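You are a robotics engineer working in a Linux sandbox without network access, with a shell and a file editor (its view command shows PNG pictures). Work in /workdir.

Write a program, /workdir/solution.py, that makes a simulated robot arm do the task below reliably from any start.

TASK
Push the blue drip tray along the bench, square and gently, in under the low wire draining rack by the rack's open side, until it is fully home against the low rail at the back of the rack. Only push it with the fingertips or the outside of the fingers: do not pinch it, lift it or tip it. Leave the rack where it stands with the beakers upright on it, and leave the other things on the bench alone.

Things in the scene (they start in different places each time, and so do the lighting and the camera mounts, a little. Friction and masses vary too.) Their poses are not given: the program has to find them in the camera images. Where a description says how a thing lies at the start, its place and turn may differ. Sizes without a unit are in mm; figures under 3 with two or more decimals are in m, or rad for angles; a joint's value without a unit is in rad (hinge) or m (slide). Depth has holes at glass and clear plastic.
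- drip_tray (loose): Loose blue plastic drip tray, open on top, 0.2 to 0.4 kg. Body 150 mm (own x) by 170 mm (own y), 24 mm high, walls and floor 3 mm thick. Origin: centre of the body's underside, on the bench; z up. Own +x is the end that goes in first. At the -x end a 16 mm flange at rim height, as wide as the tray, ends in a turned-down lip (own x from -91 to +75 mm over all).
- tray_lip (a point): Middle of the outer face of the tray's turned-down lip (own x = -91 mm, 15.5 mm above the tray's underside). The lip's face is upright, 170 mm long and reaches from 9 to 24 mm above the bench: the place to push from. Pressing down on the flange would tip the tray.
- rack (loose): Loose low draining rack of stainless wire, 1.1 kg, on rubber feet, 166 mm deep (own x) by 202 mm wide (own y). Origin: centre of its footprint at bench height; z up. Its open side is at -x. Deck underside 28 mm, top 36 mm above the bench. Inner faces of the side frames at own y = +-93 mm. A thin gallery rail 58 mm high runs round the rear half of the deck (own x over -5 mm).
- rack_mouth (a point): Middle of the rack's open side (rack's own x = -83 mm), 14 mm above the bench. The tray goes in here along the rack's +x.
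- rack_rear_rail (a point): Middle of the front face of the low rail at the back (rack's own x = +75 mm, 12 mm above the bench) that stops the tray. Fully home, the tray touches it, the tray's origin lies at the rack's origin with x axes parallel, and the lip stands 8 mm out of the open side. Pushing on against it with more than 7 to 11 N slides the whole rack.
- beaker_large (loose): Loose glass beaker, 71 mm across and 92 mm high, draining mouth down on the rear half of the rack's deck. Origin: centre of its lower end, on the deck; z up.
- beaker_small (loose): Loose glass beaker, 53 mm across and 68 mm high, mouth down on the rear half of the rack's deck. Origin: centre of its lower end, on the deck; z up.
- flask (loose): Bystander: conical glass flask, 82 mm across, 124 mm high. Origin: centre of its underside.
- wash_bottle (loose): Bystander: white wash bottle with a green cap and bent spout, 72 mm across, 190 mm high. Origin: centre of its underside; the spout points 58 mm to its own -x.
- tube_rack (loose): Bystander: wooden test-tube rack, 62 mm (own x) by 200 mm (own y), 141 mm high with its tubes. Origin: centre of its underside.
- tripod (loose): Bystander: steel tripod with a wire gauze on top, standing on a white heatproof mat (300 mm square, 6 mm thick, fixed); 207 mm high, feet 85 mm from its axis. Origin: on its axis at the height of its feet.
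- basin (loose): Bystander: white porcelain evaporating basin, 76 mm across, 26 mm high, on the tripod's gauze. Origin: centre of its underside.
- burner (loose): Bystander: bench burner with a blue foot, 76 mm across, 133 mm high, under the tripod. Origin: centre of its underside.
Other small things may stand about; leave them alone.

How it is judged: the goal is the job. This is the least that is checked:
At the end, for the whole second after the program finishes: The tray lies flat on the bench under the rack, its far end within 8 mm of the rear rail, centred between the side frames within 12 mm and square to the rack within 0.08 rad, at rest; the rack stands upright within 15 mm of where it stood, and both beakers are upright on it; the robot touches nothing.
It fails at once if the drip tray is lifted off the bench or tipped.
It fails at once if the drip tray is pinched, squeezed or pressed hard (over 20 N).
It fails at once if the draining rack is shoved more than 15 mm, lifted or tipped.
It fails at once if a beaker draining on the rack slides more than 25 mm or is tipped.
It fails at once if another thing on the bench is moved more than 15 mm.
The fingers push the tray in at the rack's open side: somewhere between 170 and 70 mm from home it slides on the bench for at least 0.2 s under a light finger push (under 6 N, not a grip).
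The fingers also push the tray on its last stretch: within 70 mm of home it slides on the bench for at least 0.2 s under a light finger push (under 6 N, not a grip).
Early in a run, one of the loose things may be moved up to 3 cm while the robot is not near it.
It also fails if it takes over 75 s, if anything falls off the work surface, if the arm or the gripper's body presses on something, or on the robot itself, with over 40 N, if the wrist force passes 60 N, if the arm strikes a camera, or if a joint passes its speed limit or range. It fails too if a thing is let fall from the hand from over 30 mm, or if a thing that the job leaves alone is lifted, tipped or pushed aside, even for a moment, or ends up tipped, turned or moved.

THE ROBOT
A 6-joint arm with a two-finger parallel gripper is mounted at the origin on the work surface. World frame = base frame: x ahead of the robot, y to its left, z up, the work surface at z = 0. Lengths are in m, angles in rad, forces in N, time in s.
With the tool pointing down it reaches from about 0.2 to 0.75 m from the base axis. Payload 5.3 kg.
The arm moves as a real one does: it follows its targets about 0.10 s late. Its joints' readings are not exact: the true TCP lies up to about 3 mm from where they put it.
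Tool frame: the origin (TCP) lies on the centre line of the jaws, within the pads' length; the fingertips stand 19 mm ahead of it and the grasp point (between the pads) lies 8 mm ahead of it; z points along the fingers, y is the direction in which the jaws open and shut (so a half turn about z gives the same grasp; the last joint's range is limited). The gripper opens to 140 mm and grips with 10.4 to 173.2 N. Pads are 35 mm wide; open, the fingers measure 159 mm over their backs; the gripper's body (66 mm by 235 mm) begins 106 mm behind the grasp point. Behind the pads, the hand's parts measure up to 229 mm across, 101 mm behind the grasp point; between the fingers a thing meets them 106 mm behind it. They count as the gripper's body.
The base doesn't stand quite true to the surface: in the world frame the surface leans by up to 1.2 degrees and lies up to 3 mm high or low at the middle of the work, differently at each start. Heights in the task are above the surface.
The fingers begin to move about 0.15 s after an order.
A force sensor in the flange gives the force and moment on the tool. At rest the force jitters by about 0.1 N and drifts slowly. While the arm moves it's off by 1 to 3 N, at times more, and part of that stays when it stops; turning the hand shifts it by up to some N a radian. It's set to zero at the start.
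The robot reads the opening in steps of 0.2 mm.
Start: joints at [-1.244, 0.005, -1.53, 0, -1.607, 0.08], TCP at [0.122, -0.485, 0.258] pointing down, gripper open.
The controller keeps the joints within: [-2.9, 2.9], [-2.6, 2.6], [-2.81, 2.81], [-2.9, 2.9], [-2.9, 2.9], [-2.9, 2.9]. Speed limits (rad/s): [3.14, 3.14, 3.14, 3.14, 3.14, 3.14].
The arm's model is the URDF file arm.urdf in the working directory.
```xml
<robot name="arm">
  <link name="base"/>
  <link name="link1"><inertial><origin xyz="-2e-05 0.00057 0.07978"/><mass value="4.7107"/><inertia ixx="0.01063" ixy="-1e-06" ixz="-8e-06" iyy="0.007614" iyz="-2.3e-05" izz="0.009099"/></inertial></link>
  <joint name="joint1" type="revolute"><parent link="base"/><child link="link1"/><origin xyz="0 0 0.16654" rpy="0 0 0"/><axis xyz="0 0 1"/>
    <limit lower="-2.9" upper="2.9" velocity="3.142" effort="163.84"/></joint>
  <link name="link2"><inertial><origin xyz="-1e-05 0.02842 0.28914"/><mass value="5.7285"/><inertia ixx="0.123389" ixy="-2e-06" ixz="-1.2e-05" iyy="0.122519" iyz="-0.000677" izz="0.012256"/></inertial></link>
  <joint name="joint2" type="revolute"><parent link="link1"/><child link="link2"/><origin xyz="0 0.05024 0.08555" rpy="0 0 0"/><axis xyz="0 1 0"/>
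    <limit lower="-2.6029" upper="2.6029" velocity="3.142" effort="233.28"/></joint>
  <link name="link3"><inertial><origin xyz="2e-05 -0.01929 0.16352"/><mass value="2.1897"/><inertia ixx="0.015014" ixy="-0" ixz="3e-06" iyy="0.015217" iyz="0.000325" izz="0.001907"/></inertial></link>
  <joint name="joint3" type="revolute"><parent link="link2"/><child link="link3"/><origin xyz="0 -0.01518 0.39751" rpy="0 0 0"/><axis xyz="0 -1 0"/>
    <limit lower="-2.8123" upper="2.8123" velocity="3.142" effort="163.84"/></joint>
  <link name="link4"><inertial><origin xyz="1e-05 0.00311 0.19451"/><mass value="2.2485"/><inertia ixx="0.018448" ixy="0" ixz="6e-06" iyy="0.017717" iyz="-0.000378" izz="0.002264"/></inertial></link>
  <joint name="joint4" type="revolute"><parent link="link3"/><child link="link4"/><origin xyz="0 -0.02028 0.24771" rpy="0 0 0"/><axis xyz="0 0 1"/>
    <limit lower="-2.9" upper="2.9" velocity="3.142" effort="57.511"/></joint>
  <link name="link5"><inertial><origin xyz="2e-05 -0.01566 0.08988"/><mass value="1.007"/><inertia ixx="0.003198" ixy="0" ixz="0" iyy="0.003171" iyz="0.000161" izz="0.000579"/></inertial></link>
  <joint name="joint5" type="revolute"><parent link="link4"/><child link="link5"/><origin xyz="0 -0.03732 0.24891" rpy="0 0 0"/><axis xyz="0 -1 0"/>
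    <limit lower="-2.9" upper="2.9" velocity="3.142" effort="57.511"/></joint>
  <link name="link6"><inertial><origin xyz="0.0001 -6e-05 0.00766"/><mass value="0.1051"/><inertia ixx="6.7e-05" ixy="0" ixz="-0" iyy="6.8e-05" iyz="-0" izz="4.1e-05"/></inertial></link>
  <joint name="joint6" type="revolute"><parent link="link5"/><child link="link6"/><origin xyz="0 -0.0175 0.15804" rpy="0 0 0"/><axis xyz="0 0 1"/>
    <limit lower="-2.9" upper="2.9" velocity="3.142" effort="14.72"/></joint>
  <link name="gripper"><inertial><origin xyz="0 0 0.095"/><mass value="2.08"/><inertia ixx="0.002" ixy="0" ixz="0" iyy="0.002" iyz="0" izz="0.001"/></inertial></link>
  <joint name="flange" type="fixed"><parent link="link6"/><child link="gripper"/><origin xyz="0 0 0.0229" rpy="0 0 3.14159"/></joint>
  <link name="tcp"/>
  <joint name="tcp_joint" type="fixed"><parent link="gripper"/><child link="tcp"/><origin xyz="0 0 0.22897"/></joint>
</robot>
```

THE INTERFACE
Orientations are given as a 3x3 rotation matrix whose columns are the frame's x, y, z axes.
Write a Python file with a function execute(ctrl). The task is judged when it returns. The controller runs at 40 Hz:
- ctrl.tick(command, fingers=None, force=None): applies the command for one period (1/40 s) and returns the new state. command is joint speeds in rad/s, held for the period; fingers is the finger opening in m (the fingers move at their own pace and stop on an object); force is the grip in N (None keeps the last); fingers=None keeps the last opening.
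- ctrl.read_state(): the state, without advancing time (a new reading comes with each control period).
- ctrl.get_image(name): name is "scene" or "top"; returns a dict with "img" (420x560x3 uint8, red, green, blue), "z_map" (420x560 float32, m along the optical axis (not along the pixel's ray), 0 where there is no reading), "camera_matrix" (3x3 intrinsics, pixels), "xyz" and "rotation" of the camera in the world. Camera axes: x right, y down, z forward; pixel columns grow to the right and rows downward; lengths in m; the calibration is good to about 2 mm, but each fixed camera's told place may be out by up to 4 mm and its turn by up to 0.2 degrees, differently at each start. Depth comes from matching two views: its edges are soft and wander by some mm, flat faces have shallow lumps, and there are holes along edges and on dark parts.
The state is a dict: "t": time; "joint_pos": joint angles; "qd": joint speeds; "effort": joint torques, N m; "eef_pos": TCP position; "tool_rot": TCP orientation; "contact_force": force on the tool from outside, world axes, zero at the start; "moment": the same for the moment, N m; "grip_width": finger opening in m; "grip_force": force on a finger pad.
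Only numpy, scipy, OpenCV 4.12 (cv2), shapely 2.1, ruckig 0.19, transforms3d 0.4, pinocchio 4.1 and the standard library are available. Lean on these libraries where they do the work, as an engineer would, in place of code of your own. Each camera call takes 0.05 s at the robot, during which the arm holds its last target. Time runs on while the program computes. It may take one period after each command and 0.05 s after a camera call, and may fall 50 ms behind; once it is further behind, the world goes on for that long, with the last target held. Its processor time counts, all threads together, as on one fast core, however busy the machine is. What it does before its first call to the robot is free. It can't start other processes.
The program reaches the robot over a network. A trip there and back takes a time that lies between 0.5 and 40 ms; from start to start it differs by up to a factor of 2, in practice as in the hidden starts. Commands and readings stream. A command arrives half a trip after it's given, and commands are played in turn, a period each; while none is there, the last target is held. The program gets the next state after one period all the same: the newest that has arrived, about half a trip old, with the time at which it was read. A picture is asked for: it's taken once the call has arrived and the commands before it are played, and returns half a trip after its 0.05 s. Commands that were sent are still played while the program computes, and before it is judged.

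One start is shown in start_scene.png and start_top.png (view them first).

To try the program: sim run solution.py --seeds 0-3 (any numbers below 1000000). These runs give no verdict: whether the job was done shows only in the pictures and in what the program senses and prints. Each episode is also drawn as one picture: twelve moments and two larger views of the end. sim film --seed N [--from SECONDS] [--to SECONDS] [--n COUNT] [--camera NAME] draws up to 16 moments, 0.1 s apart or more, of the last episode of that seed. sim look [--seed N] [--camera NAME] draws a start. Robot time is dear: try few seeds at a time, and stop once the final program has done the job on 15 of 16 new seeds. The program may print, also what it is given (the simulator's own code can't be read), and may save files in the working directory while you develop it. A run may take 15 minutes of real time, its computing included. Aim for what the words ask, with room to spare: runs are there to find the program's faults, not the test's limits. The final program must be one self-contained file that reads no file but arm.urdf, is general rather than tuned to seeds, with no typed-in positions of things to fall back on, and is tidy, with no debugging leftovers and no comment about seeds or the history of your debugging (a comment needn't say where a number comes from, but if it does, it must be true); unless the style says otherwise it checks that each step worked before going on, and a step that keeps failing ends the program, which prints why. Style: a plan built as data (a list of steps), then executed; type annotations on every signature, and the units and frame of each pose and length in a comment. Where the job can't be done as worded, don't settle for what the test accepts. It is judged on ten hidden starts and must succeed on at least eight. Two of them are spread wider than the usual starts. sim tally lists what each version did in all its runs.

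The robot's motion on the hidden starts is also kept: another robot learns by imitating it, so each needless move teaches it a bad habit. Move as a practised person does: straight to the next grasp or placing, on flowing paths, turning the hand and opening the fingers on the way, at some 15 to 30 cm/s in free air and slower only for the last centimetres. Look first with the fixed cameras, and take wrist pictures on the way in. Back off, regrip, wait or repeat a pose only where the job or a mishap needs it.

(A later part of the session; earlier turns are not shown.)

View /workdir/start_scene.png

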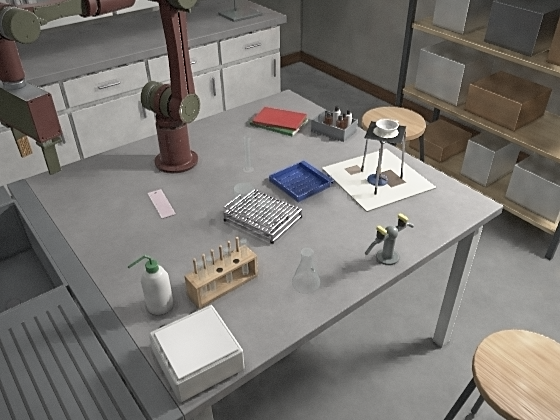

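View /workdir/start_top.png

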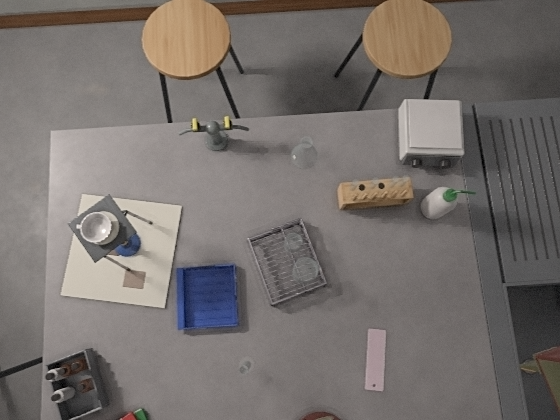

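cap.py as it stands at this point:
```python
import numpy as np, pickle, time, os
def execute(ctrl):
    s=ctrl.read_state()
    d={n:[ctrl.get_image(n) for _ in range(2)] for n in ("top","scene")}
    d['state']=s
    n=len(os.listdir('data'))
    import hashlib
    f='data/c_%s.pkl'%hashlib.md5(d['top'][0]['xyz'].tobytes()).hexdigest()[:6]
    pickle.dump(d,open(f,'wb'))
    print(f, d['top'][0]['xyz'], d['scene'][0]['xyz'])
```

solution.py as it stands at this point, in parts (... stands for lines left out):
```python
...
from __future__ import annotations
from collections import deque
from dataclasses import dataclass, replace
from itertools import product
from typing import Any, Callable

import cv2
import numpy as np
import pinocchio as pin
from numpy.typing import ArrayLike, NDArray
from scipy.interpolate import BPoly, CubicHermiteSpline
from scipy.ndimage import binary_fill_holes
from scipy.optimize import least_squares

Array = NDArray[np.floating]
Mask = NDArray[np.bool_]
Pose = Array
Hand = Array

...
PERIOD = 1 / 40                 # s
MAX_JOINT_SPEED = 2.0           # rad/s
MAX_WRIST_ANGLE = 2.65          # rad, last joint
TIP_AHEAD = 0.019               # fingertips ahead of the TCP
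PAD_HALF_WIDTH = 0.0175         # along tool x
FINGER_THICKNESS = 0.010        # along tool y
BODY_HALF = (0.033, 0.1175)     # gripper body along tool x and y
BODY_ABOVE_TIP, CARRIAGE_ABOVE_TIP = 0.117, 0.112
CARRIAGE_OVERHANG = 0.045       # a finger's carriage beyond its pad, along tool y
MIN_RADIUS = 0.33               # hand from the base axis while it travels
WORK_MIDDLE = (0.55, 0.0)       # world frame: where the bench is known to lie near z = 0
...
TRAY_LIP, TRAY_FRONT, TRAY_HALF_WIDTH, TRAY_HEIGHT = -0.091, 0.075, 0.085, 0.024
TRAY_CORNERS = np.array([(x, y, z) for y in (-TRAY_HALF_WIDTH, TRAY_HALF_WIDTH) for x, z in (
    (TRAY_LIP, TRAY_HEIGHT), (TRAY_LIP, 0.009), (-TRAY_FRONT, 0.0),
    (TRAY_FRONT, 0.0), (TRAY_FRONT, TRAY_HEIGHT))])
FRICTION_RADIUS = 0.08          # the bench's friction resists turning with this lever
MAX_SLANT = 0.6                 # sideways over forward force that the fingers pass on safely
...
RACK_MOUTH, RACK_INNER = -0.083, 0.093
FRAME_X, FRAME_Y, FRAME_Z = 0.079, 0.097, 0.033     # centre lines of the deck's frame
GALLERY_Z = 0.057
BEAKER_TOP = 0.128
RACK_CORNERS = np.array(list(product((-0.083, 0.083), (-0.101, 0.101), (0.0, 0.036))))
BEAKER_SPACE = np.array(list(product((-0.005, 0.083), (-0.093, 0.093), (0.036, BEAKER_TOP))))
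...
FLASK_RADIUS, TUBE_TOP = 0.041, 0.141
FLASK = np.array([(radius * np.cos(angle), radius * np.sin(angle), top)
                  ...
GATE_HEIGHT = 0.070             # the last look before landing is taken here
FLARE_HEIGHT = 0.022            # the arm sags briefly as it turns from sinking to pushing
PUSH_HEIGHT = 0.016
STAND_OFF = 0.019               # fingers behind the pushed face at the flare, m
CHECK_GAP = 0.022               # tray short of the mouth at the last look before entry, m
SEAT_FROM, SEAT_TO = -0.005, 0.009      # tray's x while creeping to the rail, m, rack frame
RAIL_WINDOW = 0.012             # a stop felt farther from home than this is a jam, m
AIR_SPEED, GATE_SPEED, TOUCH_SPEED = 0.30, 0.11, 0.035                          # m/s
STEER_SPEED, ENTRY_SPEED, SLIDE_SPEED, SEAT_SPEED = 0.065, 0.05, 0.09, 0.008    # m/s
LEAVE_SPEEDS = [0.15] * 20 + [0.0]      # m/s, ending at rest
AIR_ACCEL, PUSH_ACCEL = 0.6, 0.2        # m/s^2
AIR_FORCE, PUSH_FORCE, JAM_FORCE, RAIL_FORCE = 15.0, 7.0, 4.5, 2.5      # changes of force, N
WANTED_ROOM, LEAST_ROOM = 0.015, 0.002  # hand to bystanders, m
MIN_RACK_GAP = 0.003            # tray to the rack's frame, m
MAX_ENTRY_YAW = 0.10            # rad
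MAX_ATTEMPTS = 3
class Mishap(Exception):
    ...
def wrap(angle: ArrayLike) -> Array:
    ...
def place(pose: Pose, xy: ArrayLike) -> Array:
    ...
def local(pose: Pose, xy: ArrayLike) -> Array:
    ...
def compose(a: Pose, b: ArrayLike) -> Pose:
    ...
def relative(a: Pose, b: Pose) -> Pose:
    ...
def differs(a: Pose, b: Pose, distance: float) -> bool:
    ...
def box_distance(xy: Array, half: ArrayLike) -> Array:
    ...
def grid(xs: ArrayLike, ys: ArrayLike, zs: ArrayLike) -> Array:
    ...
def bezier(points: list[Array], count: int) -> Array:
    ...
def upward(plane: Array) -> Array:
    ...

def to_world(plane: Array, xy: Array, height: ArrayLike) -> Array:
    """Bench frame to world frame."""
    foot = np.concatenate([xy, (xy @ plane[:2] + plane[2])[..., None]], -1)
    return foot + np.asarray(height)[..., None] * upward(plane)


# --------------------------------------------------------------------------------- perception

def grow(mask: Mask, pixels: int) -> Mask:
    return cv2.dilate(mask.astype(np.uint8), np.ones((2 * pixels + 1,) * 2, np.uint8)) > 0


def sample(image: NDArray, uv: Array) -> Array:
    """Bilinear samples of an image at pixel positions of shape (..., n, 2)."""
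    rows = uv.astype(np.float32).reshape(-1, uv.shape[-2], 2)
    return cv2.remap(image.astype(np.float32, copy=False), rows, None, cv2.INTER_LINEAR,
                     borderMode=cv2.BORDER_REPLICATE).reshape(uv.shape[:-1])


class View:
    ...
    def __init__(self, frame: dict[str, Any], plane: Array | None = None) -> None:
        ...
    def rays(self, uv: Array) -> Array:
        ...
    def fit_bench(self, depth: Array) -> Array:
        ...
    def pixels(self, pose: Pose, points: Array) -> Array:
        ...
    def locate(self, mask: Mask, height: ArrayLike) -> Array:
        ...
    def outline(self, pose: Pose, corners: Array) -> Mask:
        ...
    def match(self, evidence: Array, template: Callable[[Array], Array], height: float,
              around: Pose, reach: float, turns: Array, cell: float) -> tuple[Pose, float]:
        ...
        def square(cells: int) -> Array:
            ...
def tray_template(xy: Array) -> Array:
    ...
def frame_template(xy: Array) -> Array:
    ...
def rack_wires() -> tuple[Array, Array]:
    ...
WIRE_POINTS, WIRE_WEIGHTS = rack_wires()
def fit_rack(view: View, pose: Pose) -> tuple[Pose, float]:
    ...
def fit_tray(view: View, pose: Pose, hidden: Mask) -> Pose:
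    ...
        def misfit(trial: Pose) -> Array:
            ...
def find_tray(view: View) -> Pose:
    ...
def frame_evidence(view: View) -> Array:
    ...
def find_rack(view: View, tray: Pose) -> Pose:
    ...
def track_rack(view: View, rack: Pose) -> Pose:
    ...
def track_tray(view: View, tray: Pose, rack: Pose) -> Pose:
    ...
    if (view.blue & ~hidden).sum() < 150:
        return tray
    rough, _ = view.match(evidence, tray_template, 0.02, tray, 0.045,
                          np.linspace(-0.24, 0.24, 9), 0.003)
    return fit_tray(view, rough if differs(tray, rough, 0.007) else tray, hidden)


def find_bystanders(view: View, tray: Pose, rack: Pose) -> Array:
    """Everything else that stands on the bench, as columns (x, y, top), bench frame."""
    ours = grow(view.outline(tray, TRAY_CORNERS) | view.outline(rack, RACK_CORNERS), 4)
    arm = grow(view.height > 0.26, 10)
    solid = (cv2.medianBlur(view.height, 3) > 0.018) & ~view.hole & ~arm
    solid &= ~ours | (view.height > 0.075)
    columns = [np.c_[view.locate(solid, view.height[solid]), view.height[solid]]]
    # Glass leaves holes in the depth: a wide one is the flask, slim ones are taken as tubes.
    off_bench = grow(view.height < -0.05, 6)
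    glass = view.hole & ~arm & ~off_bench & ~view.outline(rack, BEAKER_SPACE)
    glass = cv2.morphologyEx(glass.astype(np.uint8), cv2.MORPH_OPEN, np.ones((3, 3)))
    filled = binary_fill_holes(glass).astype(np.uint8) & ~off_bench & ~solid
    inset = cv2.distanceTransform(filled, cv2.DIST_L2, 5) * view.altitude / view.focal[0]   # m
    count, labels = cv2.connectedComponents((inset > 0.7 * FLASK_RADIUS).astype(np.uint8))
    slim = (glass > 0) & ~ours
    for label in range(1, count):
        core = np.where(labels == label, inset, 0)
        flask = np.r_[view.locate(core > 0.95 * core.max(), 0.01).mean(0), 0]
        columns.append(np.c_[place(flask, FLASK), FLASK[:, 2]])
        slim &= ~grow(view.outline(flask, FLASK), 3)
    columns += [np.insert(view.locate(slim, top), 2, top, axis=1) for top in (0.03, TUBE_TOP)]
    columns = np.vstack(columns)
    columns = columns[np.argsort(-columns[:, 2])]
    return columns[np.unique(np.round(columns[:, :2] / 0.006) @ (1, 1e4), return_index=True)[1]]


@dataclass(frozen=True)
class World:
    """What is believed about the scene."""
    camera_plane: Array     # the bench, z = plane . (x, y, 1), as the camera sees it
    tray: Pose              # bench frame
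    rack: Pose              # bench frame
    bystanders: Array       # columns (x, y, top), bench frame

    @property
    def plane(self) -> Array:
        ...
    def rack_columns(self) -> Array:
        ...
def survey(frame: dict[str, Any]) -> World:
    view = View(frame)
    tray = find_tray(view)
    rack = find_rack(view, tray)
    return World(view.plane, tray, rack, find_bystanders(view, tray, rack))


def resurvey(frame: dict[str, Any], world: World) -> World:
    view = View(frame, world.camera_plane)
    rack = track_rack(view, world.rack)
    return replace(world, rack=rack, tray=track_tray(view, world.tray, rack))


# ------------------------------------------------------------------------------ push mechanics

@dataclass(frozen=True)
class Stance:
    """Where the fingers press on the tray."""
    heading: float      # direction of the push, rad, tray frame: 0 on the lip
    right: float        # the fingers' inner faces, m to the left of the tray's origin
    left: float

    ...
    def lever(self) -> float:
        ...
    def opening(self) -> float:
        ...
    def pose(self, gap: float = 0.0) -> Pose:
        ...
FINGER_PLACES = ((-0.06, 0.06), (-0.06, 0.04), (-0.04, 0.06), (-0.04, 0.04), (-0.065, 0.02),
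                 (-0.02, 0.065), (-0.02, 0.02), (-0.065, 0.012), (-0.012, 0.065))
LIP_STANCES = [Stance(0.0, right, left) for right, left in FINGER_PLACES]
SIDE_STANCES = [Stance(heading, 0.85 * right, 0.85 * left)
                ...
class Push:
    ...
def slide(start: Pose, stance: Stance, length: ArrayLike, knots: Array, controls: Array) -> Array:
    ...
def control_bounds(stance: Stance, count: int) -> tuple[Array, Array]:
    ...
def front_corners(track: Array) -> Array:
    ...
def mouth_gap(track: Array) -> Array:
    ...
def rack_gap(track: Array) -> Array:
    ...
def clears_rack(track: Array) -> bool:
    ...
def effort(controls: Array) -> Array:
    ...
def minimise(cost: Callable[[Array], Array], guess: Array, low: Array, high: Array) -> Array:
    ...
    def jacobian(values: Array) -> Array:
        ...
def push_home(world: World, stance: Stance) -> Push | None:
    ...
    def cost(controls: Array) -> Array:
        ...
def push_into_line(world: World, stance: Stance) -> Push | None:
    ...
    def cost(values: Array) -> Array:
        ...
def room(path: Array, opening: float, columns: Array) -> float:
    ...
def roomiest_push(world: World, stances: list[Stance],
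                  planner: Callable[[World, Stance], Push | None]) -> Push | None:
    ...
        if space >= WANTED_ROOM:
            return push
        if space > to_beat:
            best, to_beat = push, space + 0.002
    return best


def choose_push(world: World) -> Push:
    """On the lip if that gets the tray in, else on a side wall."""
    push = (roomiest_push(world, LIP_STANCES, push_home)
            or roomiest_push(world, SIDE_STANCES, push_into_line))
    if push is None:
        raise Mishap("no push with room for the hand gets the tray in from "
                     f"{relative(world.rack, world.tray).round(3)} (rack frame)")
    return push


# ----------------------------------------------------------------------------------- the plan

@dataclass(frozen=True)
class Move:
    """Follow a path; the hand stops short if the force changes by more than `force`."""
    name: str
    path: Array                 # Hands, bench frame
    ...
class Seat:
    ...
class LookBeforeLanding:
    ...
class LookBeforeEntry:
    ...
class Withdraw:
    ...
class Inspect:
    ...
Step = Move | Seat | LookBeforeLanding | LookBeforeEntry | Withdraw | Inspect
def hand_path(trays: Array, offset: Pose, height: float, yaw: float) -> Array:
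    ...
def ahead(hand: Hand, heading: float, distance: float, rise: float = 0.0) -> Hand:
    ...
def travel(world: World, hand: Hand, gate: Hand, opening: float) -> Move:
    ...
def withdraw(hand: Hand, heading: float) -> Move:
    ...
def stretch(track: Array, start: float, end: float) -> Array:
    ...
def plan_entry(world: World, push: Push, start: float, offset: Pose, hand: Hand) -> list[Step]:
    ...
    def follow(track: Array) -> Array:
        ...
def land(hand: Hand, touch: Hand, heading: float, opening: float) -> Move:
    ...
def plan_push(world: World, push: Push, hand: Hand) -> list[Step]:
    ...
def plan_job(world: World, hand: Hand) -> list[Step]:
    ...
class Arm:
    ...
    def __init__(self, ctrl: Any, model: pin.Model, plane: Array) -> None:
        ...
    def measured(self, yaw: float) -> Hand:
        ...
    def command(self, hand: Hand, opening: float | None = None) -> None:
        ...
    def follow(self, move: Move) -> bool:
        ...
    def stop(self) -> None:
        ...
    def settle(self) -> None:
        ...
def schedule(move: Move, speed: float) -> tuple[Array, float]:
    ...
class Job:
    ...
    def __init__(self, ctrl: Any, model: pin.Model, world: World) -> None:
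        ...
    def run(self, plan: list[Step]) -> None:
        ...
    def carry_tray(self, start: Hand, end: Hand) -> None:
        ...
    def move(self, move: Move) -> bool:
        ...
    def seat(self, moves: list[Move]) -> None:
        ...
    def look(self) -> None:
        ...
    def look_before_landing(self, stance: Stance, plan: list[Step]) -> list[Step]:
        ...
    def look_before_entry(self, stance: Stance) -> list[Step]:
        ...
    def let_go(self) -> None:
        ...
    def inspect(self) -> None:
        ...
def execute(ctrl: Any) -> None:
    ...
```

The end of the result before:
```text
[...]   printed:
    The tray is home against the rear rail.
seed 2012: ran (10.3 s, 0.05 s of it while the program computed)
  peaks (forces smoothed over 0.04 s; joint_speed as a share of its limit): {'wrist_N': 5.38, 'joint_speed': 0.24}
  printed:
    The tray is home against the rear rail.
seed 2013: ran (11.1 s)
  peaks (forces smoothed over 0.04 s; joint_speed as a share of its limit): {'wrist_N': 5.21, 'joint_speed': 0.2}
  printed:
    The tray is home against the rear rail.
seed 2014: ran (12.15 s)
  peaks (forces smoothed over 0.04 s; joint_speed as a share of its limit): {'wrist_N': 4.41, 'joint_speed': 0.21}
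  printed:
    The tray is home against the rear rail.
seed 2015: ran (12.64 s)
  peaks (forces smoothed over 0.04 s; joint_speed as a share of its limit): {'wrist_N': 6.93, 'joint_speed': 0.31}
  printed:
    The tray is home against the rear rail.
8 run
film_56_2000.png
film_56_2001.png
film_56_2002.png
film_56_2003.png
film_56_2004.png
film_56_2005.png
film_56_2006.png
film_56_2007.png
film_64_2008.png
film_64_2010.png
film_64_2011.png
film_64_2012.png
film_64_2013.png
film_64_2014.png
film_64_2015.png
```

```bash
cd /workdir; sim run cap.py --seeds 2009; f=$(ls -t data/c_*|head -1); mv $f data/s2009.pkl
cat > t4.py <<'E'
import solution as S,pickle,numpy as np,cv2,sys
d=pickle.load(open('data/s2009.pkl','rb'));f=d['top'][0];w=S.survey(f);v=S.View(f)
im=np.full((840,1120,3),255,'u1');P=lambda q:(int((.55-q[1])*1000),int((.95-q[0])*1000))
for b in w.bystanders[::-1]: cv2.circle(im,P(b),2,cv2.applyColorMap(np.uint8([[min(b[2]/.2,1)*255]]),cv2.COLORMAP_TURBO)[0,0].tolist(),-1)
def box(pose,x0,x1,y,c): cv2.polylines(im,[np.array([P(q) for q in S.place(pose[:3],[(x0,-y),(x1,-y),(x1,y),(x0,y)])])],True,c)
box(w.rack,-.083,.083,.101,(0,0,0));box(w.tray,-.091,.075,.085,(255,0,0))
for h in (S.compose(w.tray,S.LIP_STANCES[0].pose(.019)),S.compose(w.rack,S.LIP_STANCES[0].pose())):
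    box(h,-.033,.033,.1175,(150,150,150));box(h,-.0175,.0175,.07,(0,150,0))
hv=cv2.applyColorMap(np.clip((v.height+.01)/.2*255,0,255).astype('u1'),cv2.COLORMAP_TURBO);hv[v.hole]=0
cv2.imwrite('pics/plan.png',np.vstack([np.hstack([f['img'][...,::-1],hv,d['scene'][0]['img'][...,::-1]]),np.hstack([im,np.zeros((840,560,3),'u1')])[:700]]))
E
python3 t4.py
```

View /workdir/pics/plan.png

```text
seed 2009: ran (1.61 s)
  peaks (forces smoothed over 0.04 s; joint_speed as a share of its limit): {'wrist_N': 0.04, 'joint_speed': 0.0}
  printed:
    data/c_717cd4.pkl [0.35144467 0.08104728 1.36690911] [ 1.6332349  -0.71738398  1.05609579]
1 run
```

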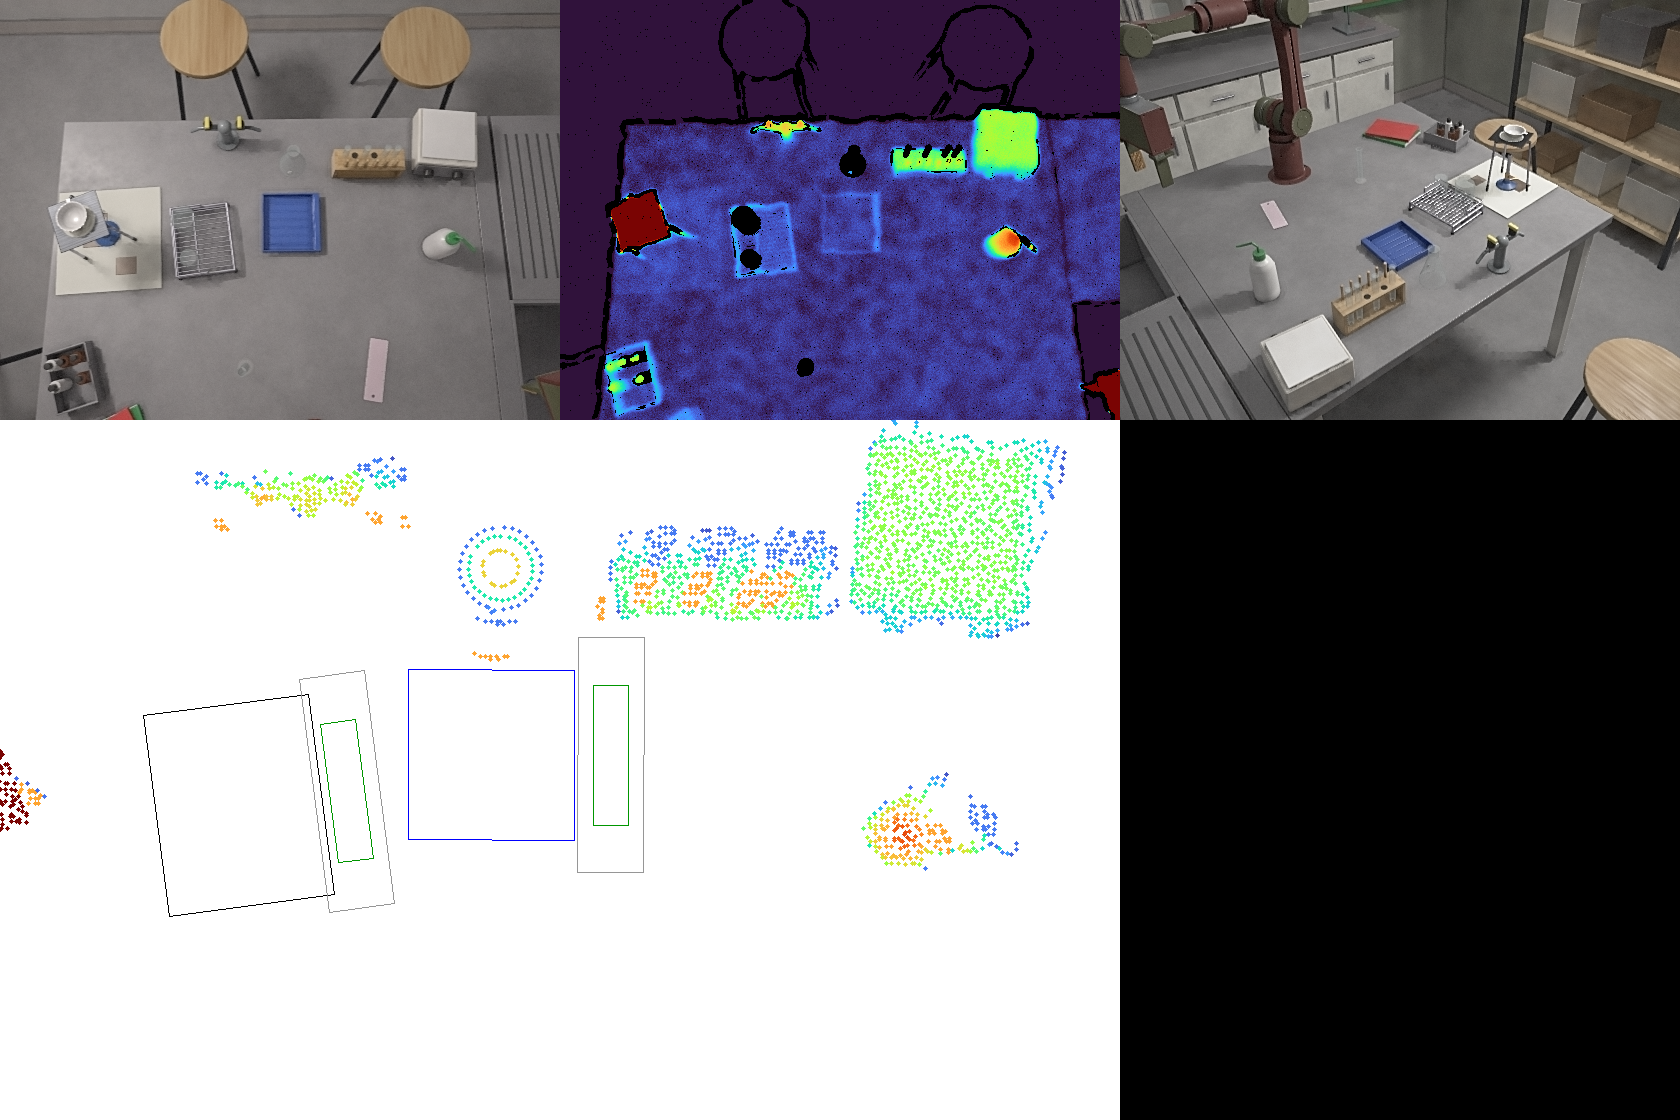

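```bash
cd /workdir; python3 - <<'E'
s=open('solution.py').read()
def sub(a,b):
    global s
    assert s.count(a)==1,(a,s.count(a));s=s.replace(a,b)
def rep(a,b,new):
    global s
    i=s.index(a);j=s.index(b,i);s=s[:i]+new+s[j:]
sub("from scipy.ndimage import binary_fill_holes\n","")
sub('''def sample(image''','''def drop_thin(mask: Mask, pixels: int) -> Mask:
    """The mask without its parts that are narrower than 2 * pixels + 1."""
    return grow(~grow(~mask, pixels), pixels)


def sample(image''')
rep("def find_bystanders","@dataclass(frozen=True)\nclass World",'''def thinned(columns: list[Array]) -> Array:
    """The tallest column (x, y, top) of each 6 mm square."""
    merged = np.vstack(columns)
    merged = merged[np.argsort(-merged[:, 2])]
    return merged[np.unique(np.round(merged[:, :2] / 0.006) @ (1, 1e4), return_index=True)[1]]


def find_bystanders(view: View, tray: Pose, rack: Pose) -> tuple[Array, Array]:
    """Whatever else stands on the bench, as columns (x, y, top), bench frame.

    The first set includes thin holes in the depth, which may be things or mere edges; the second
    holds only what is sure.
    """
    ours = grow(view.outline(tray, TRAY_CORNERS) | view.outline(rack, RACK_CORNERS), 4)
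    arm, off_bench = grow(view.height > 0.26, 10), grow(view.height < -0.05, 6)
    solid = (cv2.medianBlur(view.height, 3) > 0.018) & ~view.hole & ~arm
    solid &= ~ours | (view.height > 0.075)
    # Glass leaves holes in the depth: a wide one is the flask, slim ones are taken as tubes.
    glass = drop_thin(view.hole & ~arm & ~off_bench & ~view.outline(rack, BEAKER_SPACE), 1)
    without_glints = (~drop_thin(~glass, 3)).astype(np.uint8)
    inset = cv2.distanceTransform(without_glints, cv2.DIST_L2, 5) * view.altitude / view.focal[0]
    count, labels = cv2.connectedComponents((inset > 0.8 * FLASK_RADIUS).astype(np.uint8))
    sure, slim = [], glass & ~ours
    for label in range(1, count):
        core = np.where(labels == label, inset, 0)
        flask = np.r_[view.locate(core > 0.95 * core.max(), 0.01).mean(0), 0]
        sure.append(np.c_[place(flask, FLASK), FLASK[:, 2]])
        outline = view.outline(flask, FLASK)
        slim &= ~grow(outline, 5)
        solid &= ~outline | drop_thin(solid, 2)

    def tubes(mask: Mask) -> list[Array]:
        return [np.insert(view.locate(mask, top), 2, top, axis=1) for top in (0.03, TUBE_TOP)]

    sure += [np.c_[view.locate(solid, view.height[solid]), view.height[solid]],
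             *tubes(drop_thin(slim, 2))]
    return thinned(sure + tubes(drop_thin(slim, 1))), thinned(sure)


''')
sub("    bystanders: Array       # columns (x, y, top), bench frame\n","    bystanders: Array       # columns (x, y, top), bench frame\n    sure_bystanders: Array  # the same without the doubtful ones\n")
sub("rack, find_bystanders(view","rack, *find_bystanders(view")
rep("def choose_push","# ------------------------------------------------------------------------------"+"----- the plan",'''def choose_push(world: World) -> Push:
    """On the lip if that gets the tray in, else on a side wall; clear of all doubt if possible."""
    for scene in (world, replace(world, bystanders=world.sure_bystanders)):
        push = (roomiest_push(scene, LIP_STANCES, push_home)
                or roomiest_push(scene, SIDE_STANCES, push_into_line))
        if push is not None:
            return push
    raise Mishap("no push with room for the hand gets the tray in from "
                 f"{relative(world.rack, world.tray).round(3)} (rack frame)")


''')
open('solution.py','w').write(s)
E
sed -i 's/mv=\[s.move if.*(S.Move,S.Seat))\]/mv=[m for s in plan if isinstance(s,(S.Move,S.Seat)) for m in (s.moves if isinstance(s,S.Seat) else [s])]/' t2.py
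OMP_NUM_THREADS=1 python3 t2.py data/s{0..11}.pkl data/s2009.pkl data/r_{a06ea1,2f13f6,f0833f,fd6977,faf118,93c9a1,6c4e8c,e576d8}.pkl | cut -c1-125;  python3 -c "
import cv2;i=cv2.imread('pics/plan.png');cv2.imwrite('pics/plan.png',cv2.resize(i,None,fx=.7,fy=.7,interpolation=cv2.INTER_AREA))"
```

View /workdir/pics/plan.png

```text
data/s0.pkl [-232.722   23.082  146.393] -0.06 0.06 entry [0.583 1.076] gap 6.5 room [63, 52, 52, 86, 1000] [2.575, 1.125, 1.
data/s1.pkl [-248.042   -3.468  -57.6  ] -0.06 0.06 entry [-0.122 -0.028] gap 7.7 room [138, 1000, 100, 45, 55] [3.725, 1.125
data/s2.pkl [-240.076   13.124 -285.6  ] -0.06 0.06 entry [-0.097 -0.439] gap 7.7 room [104, 80, 58, 58, 1000] [2.5, 1.125, 1
data/s3.pkl [-257.751   -2.572 -220.8  ] -0.06 0.06 entry [-0.185 -0.169] gap 7.4 room [127, 1000, 89, 49, 56] [3.65, 1.125, 
data/s4.pkl [-238.904   -5.631 -211.2  ] -0.06 0.06 entry [-0.418 -0.293] gap 7.1 room [70, 70, 87, 133, 1000] [3.725, 1.125,
data/s5.pkl [-257.965   -4.666 -297.6  ] -0.06 0.06 entry [-0.27  -0.202] gap 7.2 room [119, 119, 1000, 1000, 1000] [3.375, 1
data/s6.pkl [-225.619    7.001 -109.6  ] -0.06 0.06 entry [0.002 0.119] gap 7.9 room [94, 96, 42, 29, 29] [2.375, 1.125, 0.85
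data/s7.pkl [-250.508   21.925  203.993] -0.06 0.06 entry [ 0.737 -0.547] gap 6.8 room [98, 1000, 1000, 23, 25] [3.625, 1.125
data/s8.pkl [-229.787   -5.387  -84.   ] -0.06 0.06 entry [-0.226 -0.273] gap 7.4 room [65, 65, 81, 1000, 1000] [3.525, 1.125
data/s9.pkl [-236.697   24.067  265.593] -0.012 0.065 entry [ 1.888 18.769] gap 4.0 room [39, 12, 22, 54, 1000] [2.775, 1.125
data/s10.pkl [-243.704  -20.807  220.793] -0.06 0.06 entry [-0.096  0.437] gap 7.8 room [63, 57, 61, 1000, 1000] [2.8, 1.125,
data/s11.pkl [-253.431   25.12  -240.   ] -0.06 0.06 entry [ 0.071 -0.142] gap 7.9 room [41, 16, 34, 1000, 1000] [3.65, 1.125
data/s2009.pkl [-248.824  -18.332 -130.4  ] -0.04 0.06 entry [-0.523  0.171] gap 6.8 room [46, 29, 22, 66, 1000] [2.675, 1.12
data/r_a06ea1.pkl [-225.736    5.289  263.193] -0.06 0.06 entry [0.517 0.526] gap 6.5 room [99, 1000, 1000, 1000, 1000] [3.37
data/r_2f13f6.pkl [-250.846   22.85   -88.   ] -0.06 0.06 entry [ 0.221 -0.383] gap 7.5 room [93, 98, 1000, 1000, 1000] [2.3,
data/r_f0833f.pkl [-236.119   -2.215   39.193] -0.06 0.06 entry [ 0.007 -0.025] gap 8.0 room [156, 1000, 1000, 117, 1000] [3.
data/r_fd6977.pkl [-231.038  -22.557  103.993] -0.04 0.06 entry [-0.267 -1.071] gap 7.3 room [48, 14, 15, 91, 1000] [2.775, 1
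data/r_faf118.pkl [-247.497   14.928  -56.8  ] -0.06 0.06 entry [ 0.195 -0.335] gap 7.6 room [113, 1000, 63, 58, 1000] [3.55,
data/r_93c9a1.pkl [-245.131  -15.316   31.2  ] -0.06 0.06 entry [-0.175  0.096] gap 7.4 room [33, 33, 52, 133, 1000] [3.725, 
data/r_6c4e8c.pkl [-224.675  -19.456 -202.4  ] -0.06 0.06 entry [-0.801 -1.301] gap 5.7 room [112, 1000, 1000, 1000, 1000] [3
data/r_e576d8.pkl [-242.997  -23.167  313.593] -0.06 0.06 entry [-0.05   0.713] gap 8.0 room [106, 1000, 1000, 1000, 1000] [3
```

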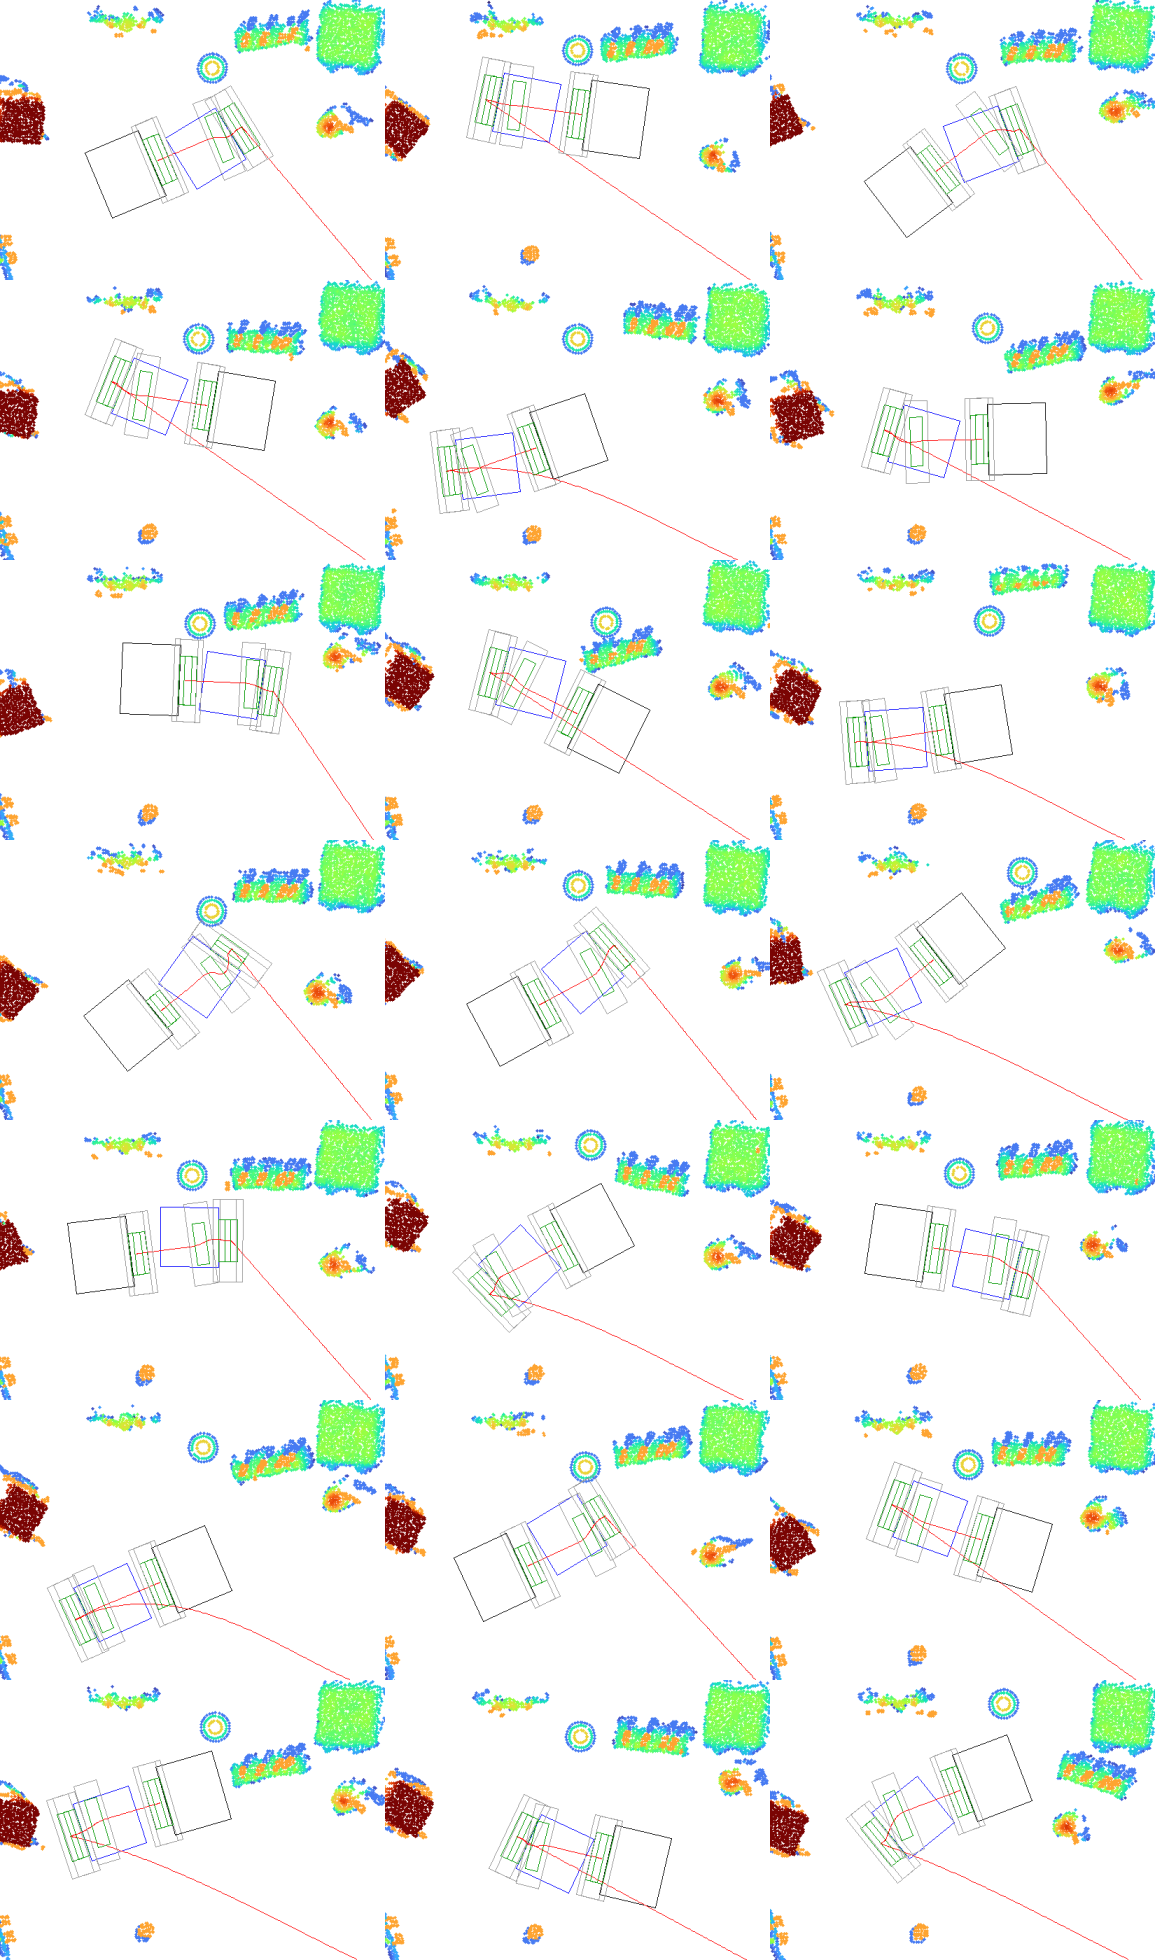

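```bash
cd /workdir; awk 'length>100{print FILENAME": "FNR": "length}' solution.py; sim run solution.py --seeds 2009,9 | grep -v drawn; sim run solution.py --seeds 3000-3015 | grep -v drawn | paste - - - - | sed 's/peaks.*limit)://; s/printed://' 
cat > m.py <<'E'
import cv2,glob,numpy as np
fs=[sorted(glob.glob(f'pics/film_*_{s}.png'),key=lambda p:int(p.split('_')[1]))[-1] for s in [2009,9]+list(range(3000,3016))]
T=[]
for f in fs:
    i=cv2.imread(f);a=i[675+110:675+370,60:520];b=i[675+120:675+380,720:1060]
    t=np.hstack([a,b]).copy();cv2.putText(t,f.split('_')[-1][:-4],(5,20),0,.7,(0,255,255),2);T.append(t)
for n,p in enumerate((T[:10],T[10:])): cv2.imwrite(f'pics/m{n}.png',np.vstack([np.hstack(p[i:i+2]) for i in range(0,len(p),2)]))
E
python3 m.py
```

View /workdir/pics/m0.png

View /workdir/pics/m1.png

```text
seed 2009: ran (11.07 s)
  peaks (forces smoothed over 0.04 s; joint_speed as a share of its limit): {'wrist_N': 5.74, 'joint_speed': 0.25}
  printed:
    The tray is home against the rear rail.
seed 9: ran (12.05 s, 0.12 s of it while the program computed)
  peaks (forces smoothed over 0.04 s; joint_speed as a share of its limit): {'wrist_N': 7.25, 'joint_speed': 0.21}
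  printed:
    The tray is home against the rear rail.
2 run
seed 3000: ran (11.12 s)	   {'wrist_N': 4.27, 'joint_speed': 0.21}	  	    The tray is home against the rear rail.
seed 3001: ran (12.12 s)	   {'wrist_N': 4.74, 'joint_speed': 0.33}	  	    The tray is home against the rear rail.
seed 3002: ran (11.32 s, 0.11 s of it while the program computed)	   {'wrist_N': 6.97, 'joint_speed': 0.21}	  	    The tray is home against the rear rail.
seed 3003: ran (11.09 s)	   {'wrist_N': 7.75, 'joint_speed': 0.22}	  	    The tray is home against the rear rail.
seed 3004: ran (12.4 s, 0.05 s of it while the program computed)	   {'wrist_N': 6.9, 'joint_speed': 0.32}	  	    The tray is home against the rear rail.
seed 3005: ran (11.32 s)	   {'wrist_N': 6.95, 'joint_speed': 0.22}	  	    The tray is home against the rear rail.
seed 3006: ran (12.04 s, 0.05 s of it while the program computed)	   {'wrist_N': 7.46, 'joint_speed': 0.29}	  	    The tray is home against the rear rail.
seed 3007: ran (12.52 s)	   {'wrist_N': 7.63, 'joint_speed': 0.35}	  	    The tray is home against the rear rail.
seed 3008: ran (11.73 s)	   {'wrist_N': 6.69, 'joint_speed': 0.21}	  	    The tray is home against the rear rail.
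seed 3009: ran (10.83 s)	   {'wrist_N': 6.52, 'joint_speed': 0.26}	  	    The tray is home against the rear rail.
seed 3010: ran (11.13 s)	   {'wrist_N': 5.2, 'joint_speed': 0.2}	  	    The tray is home against the rear rail.
seed 3011: ran (11.62 s)	   {'wrist_N': 5.04, 'joint_speed': 0.22}	  	    The tray is home against the rear rail.
seed 3012: ran (11.68 s)	   {'wrist_N': 6.7, 'joint_speed': 0.29}	  	    The tray is home against the rear rail.
seed 3013: ran (11.75 s)	   {'wrist_N': 6.23, 'joint_speed': 0.31}	  	    The tray is home against the rear rail.
seed 3014: ran (12.53 s, 0.06 s of it while the program computed)	   {'wrist_N': 5.62, 'joint_speed': 0.29}	  	    The tray is home against the rear rail.
seed 3015: ran (10.83 s)	   {'wrist_N': 5.03, 'joint_speed': 0.22}	  	    The tray is home against the rear rail.
16 run
```

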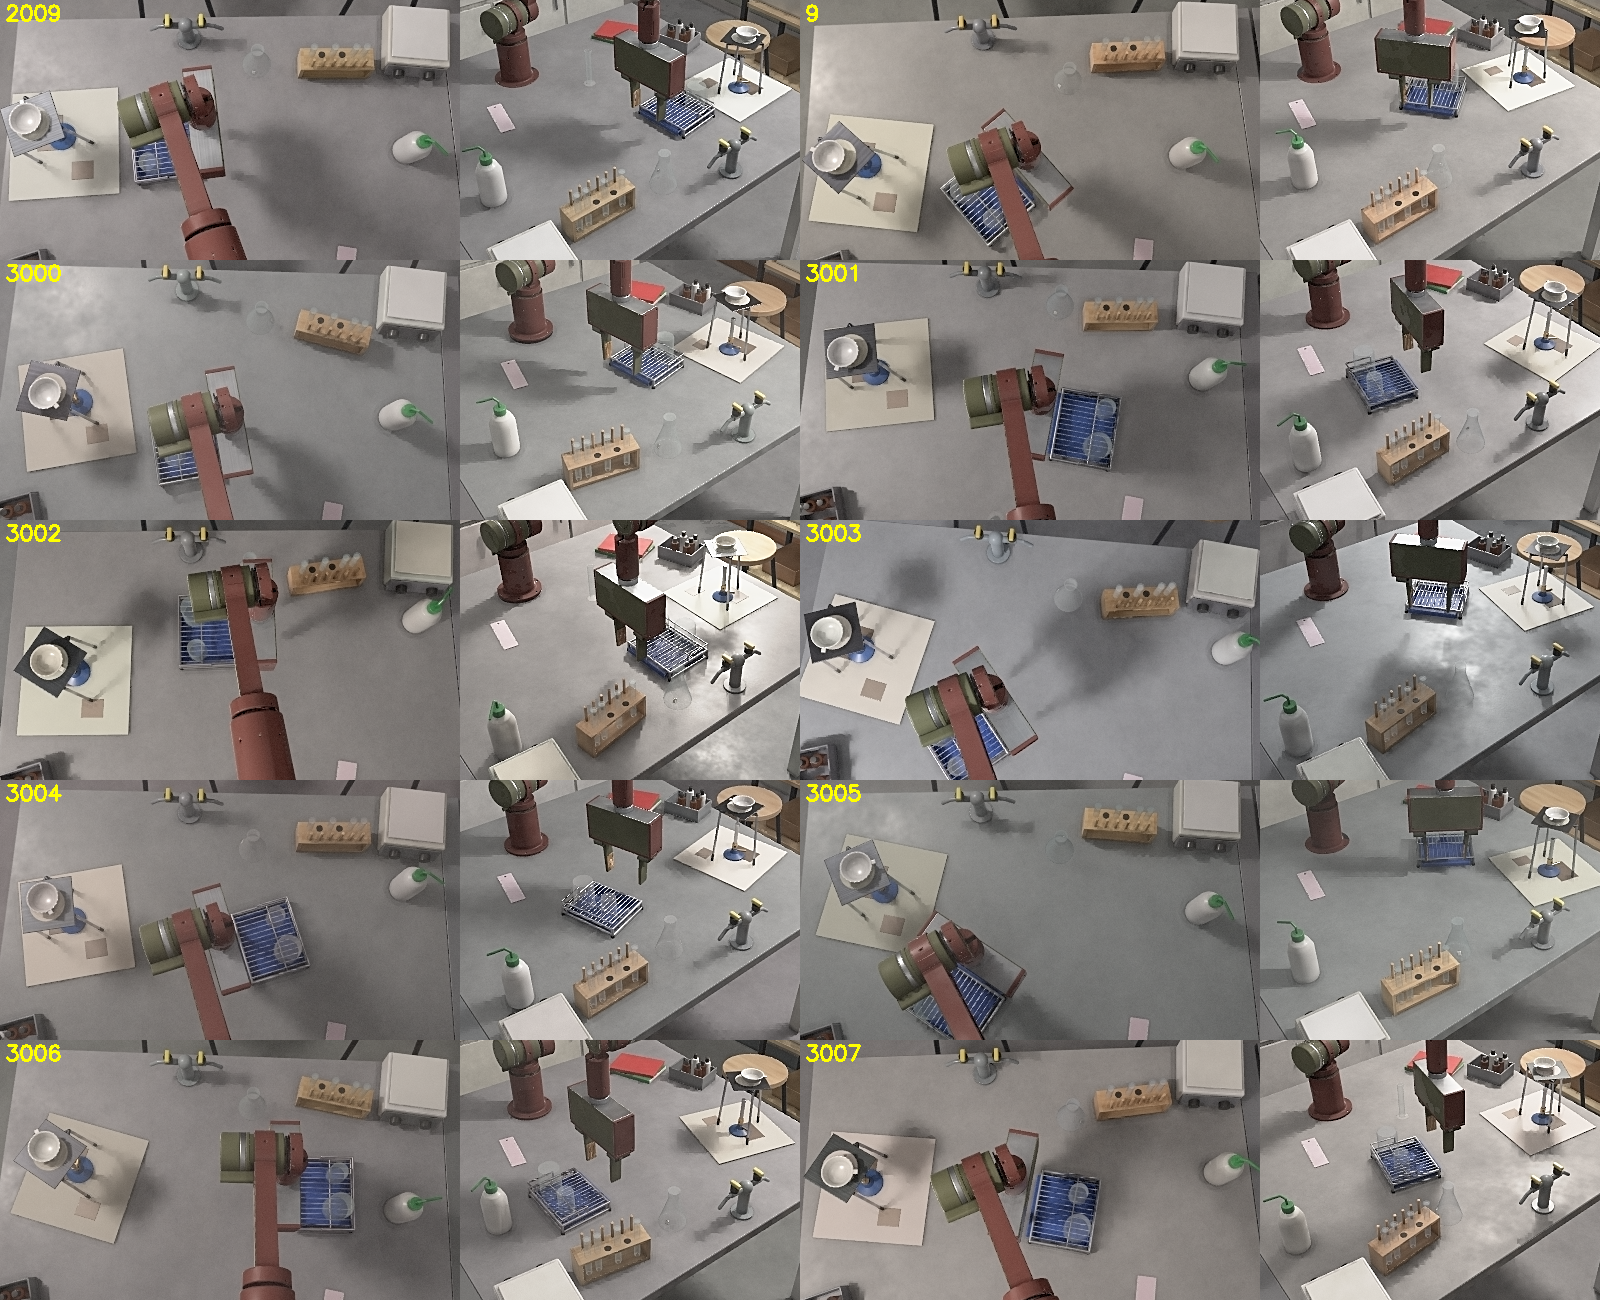

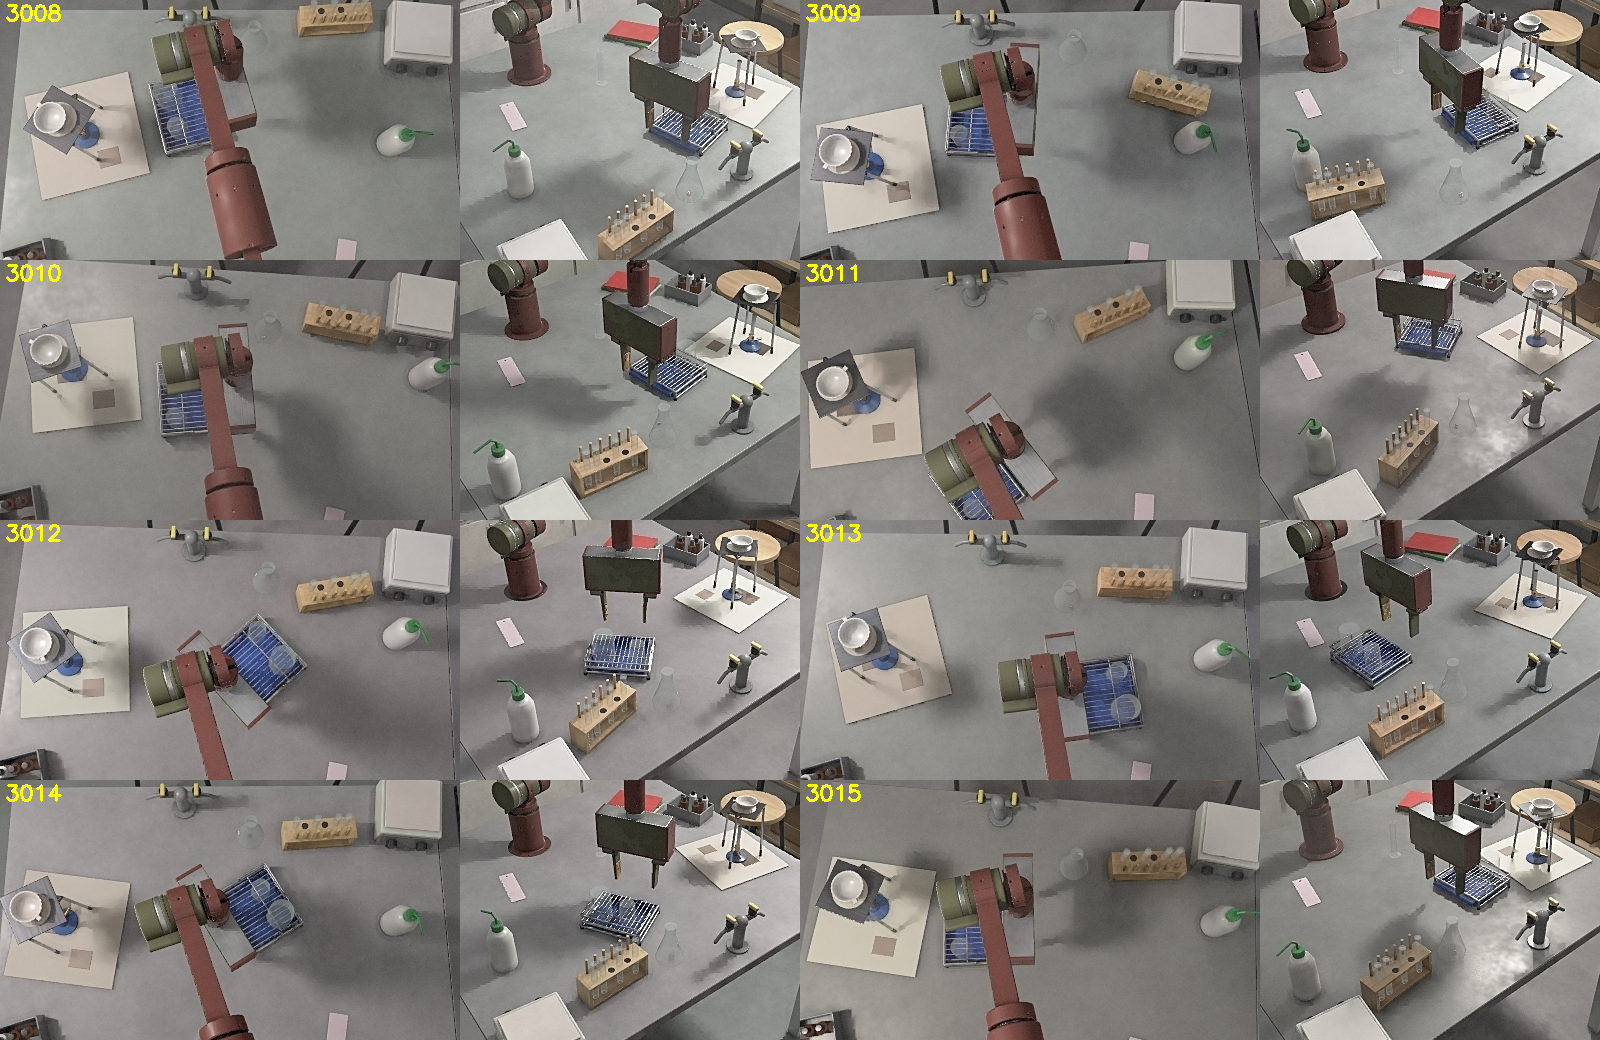

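```bash
cd /workdir; sim tally solution.py; mkdir -p dev && mv a*.py t[0-9].py v*.py mc*.py m.py dev*.py exp*.py per.py cap.py chk.py dev/; grep -niE "seed|debug|todo" solution.py; ls
```

```text
version 1, cap.py: 13 runs, on seeds 0-11,2009; peak wrist force 0 N, highest fall 0 mm, largest shift of a thing to be left alone 0 mm
version 2, exp.py: 2 runs, on seeds 7,9; peak wrist force 60 N, highest fall 0 mm, largest shift of a thing to be left alone 7 mm
version 3, exp2.py: 6 runs, on seeds 0,3-4,6,8-9; peak wrist force 13 N, highest fall 0 mm, largest shift of a thing to be left alone 2 mm
version 4, dev.py: 4 runs, on seeds 4,6,9,11; peak wrist force 7 N, highest fall 0 mm, largest shift of a thing to be left alone 0 mm
version 5, dev_stale.py: 4 runs, on seeds 0,2,5,10; peak wrist force 7 N, highest fall 0 mm, largest shift of a thing to be left alone 0 mm
version 6, dev_side.py: 3 runs, on seeds 5,8,10; peak wrist force 7 N, highest fall 0 mm, largest shift of a thing to be left alone 0 mm
version 7, dev_jam.py: 6 runs, on seeds 2,5; peak wrist force 7 N, highest fall 0 mm, largest shift of a thing to be left alone 4 mm
version 8, dev_late.py: 2 runs, on seeds 0,3; peak wrist force 8 N, highest fall 0 mm, largest shift of a thing to be left alone 0 mm
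version 9, dev.py: 8 runs, on seeds 100-107; peak wrist force 7 N, highest fall 0 mm, largest shift of a thing to be left alone 0 mm
version 10, dev_alarm.py: 1 runs, on seeds 9; peak wrist force 8 N, highest fall 0 mm, largest shift of a thing to be left alone 0 mm
version 11, solution.py: 16 runs, on seeds 2000-2015; peak wrist force 7 N, highest fall 0 mm, largest shift of a thing to be left alone 0 mm
version 12, solution.py as it stands: 18 runs, on seeds 9,2009,3000-3015; peak wrist force 8 N, highest fall 0 mm, largest shift of a thing to be left alone 0 mm
arm.urdf
data
dev
pics
solution.py
start_scene.png
start_top.png
```

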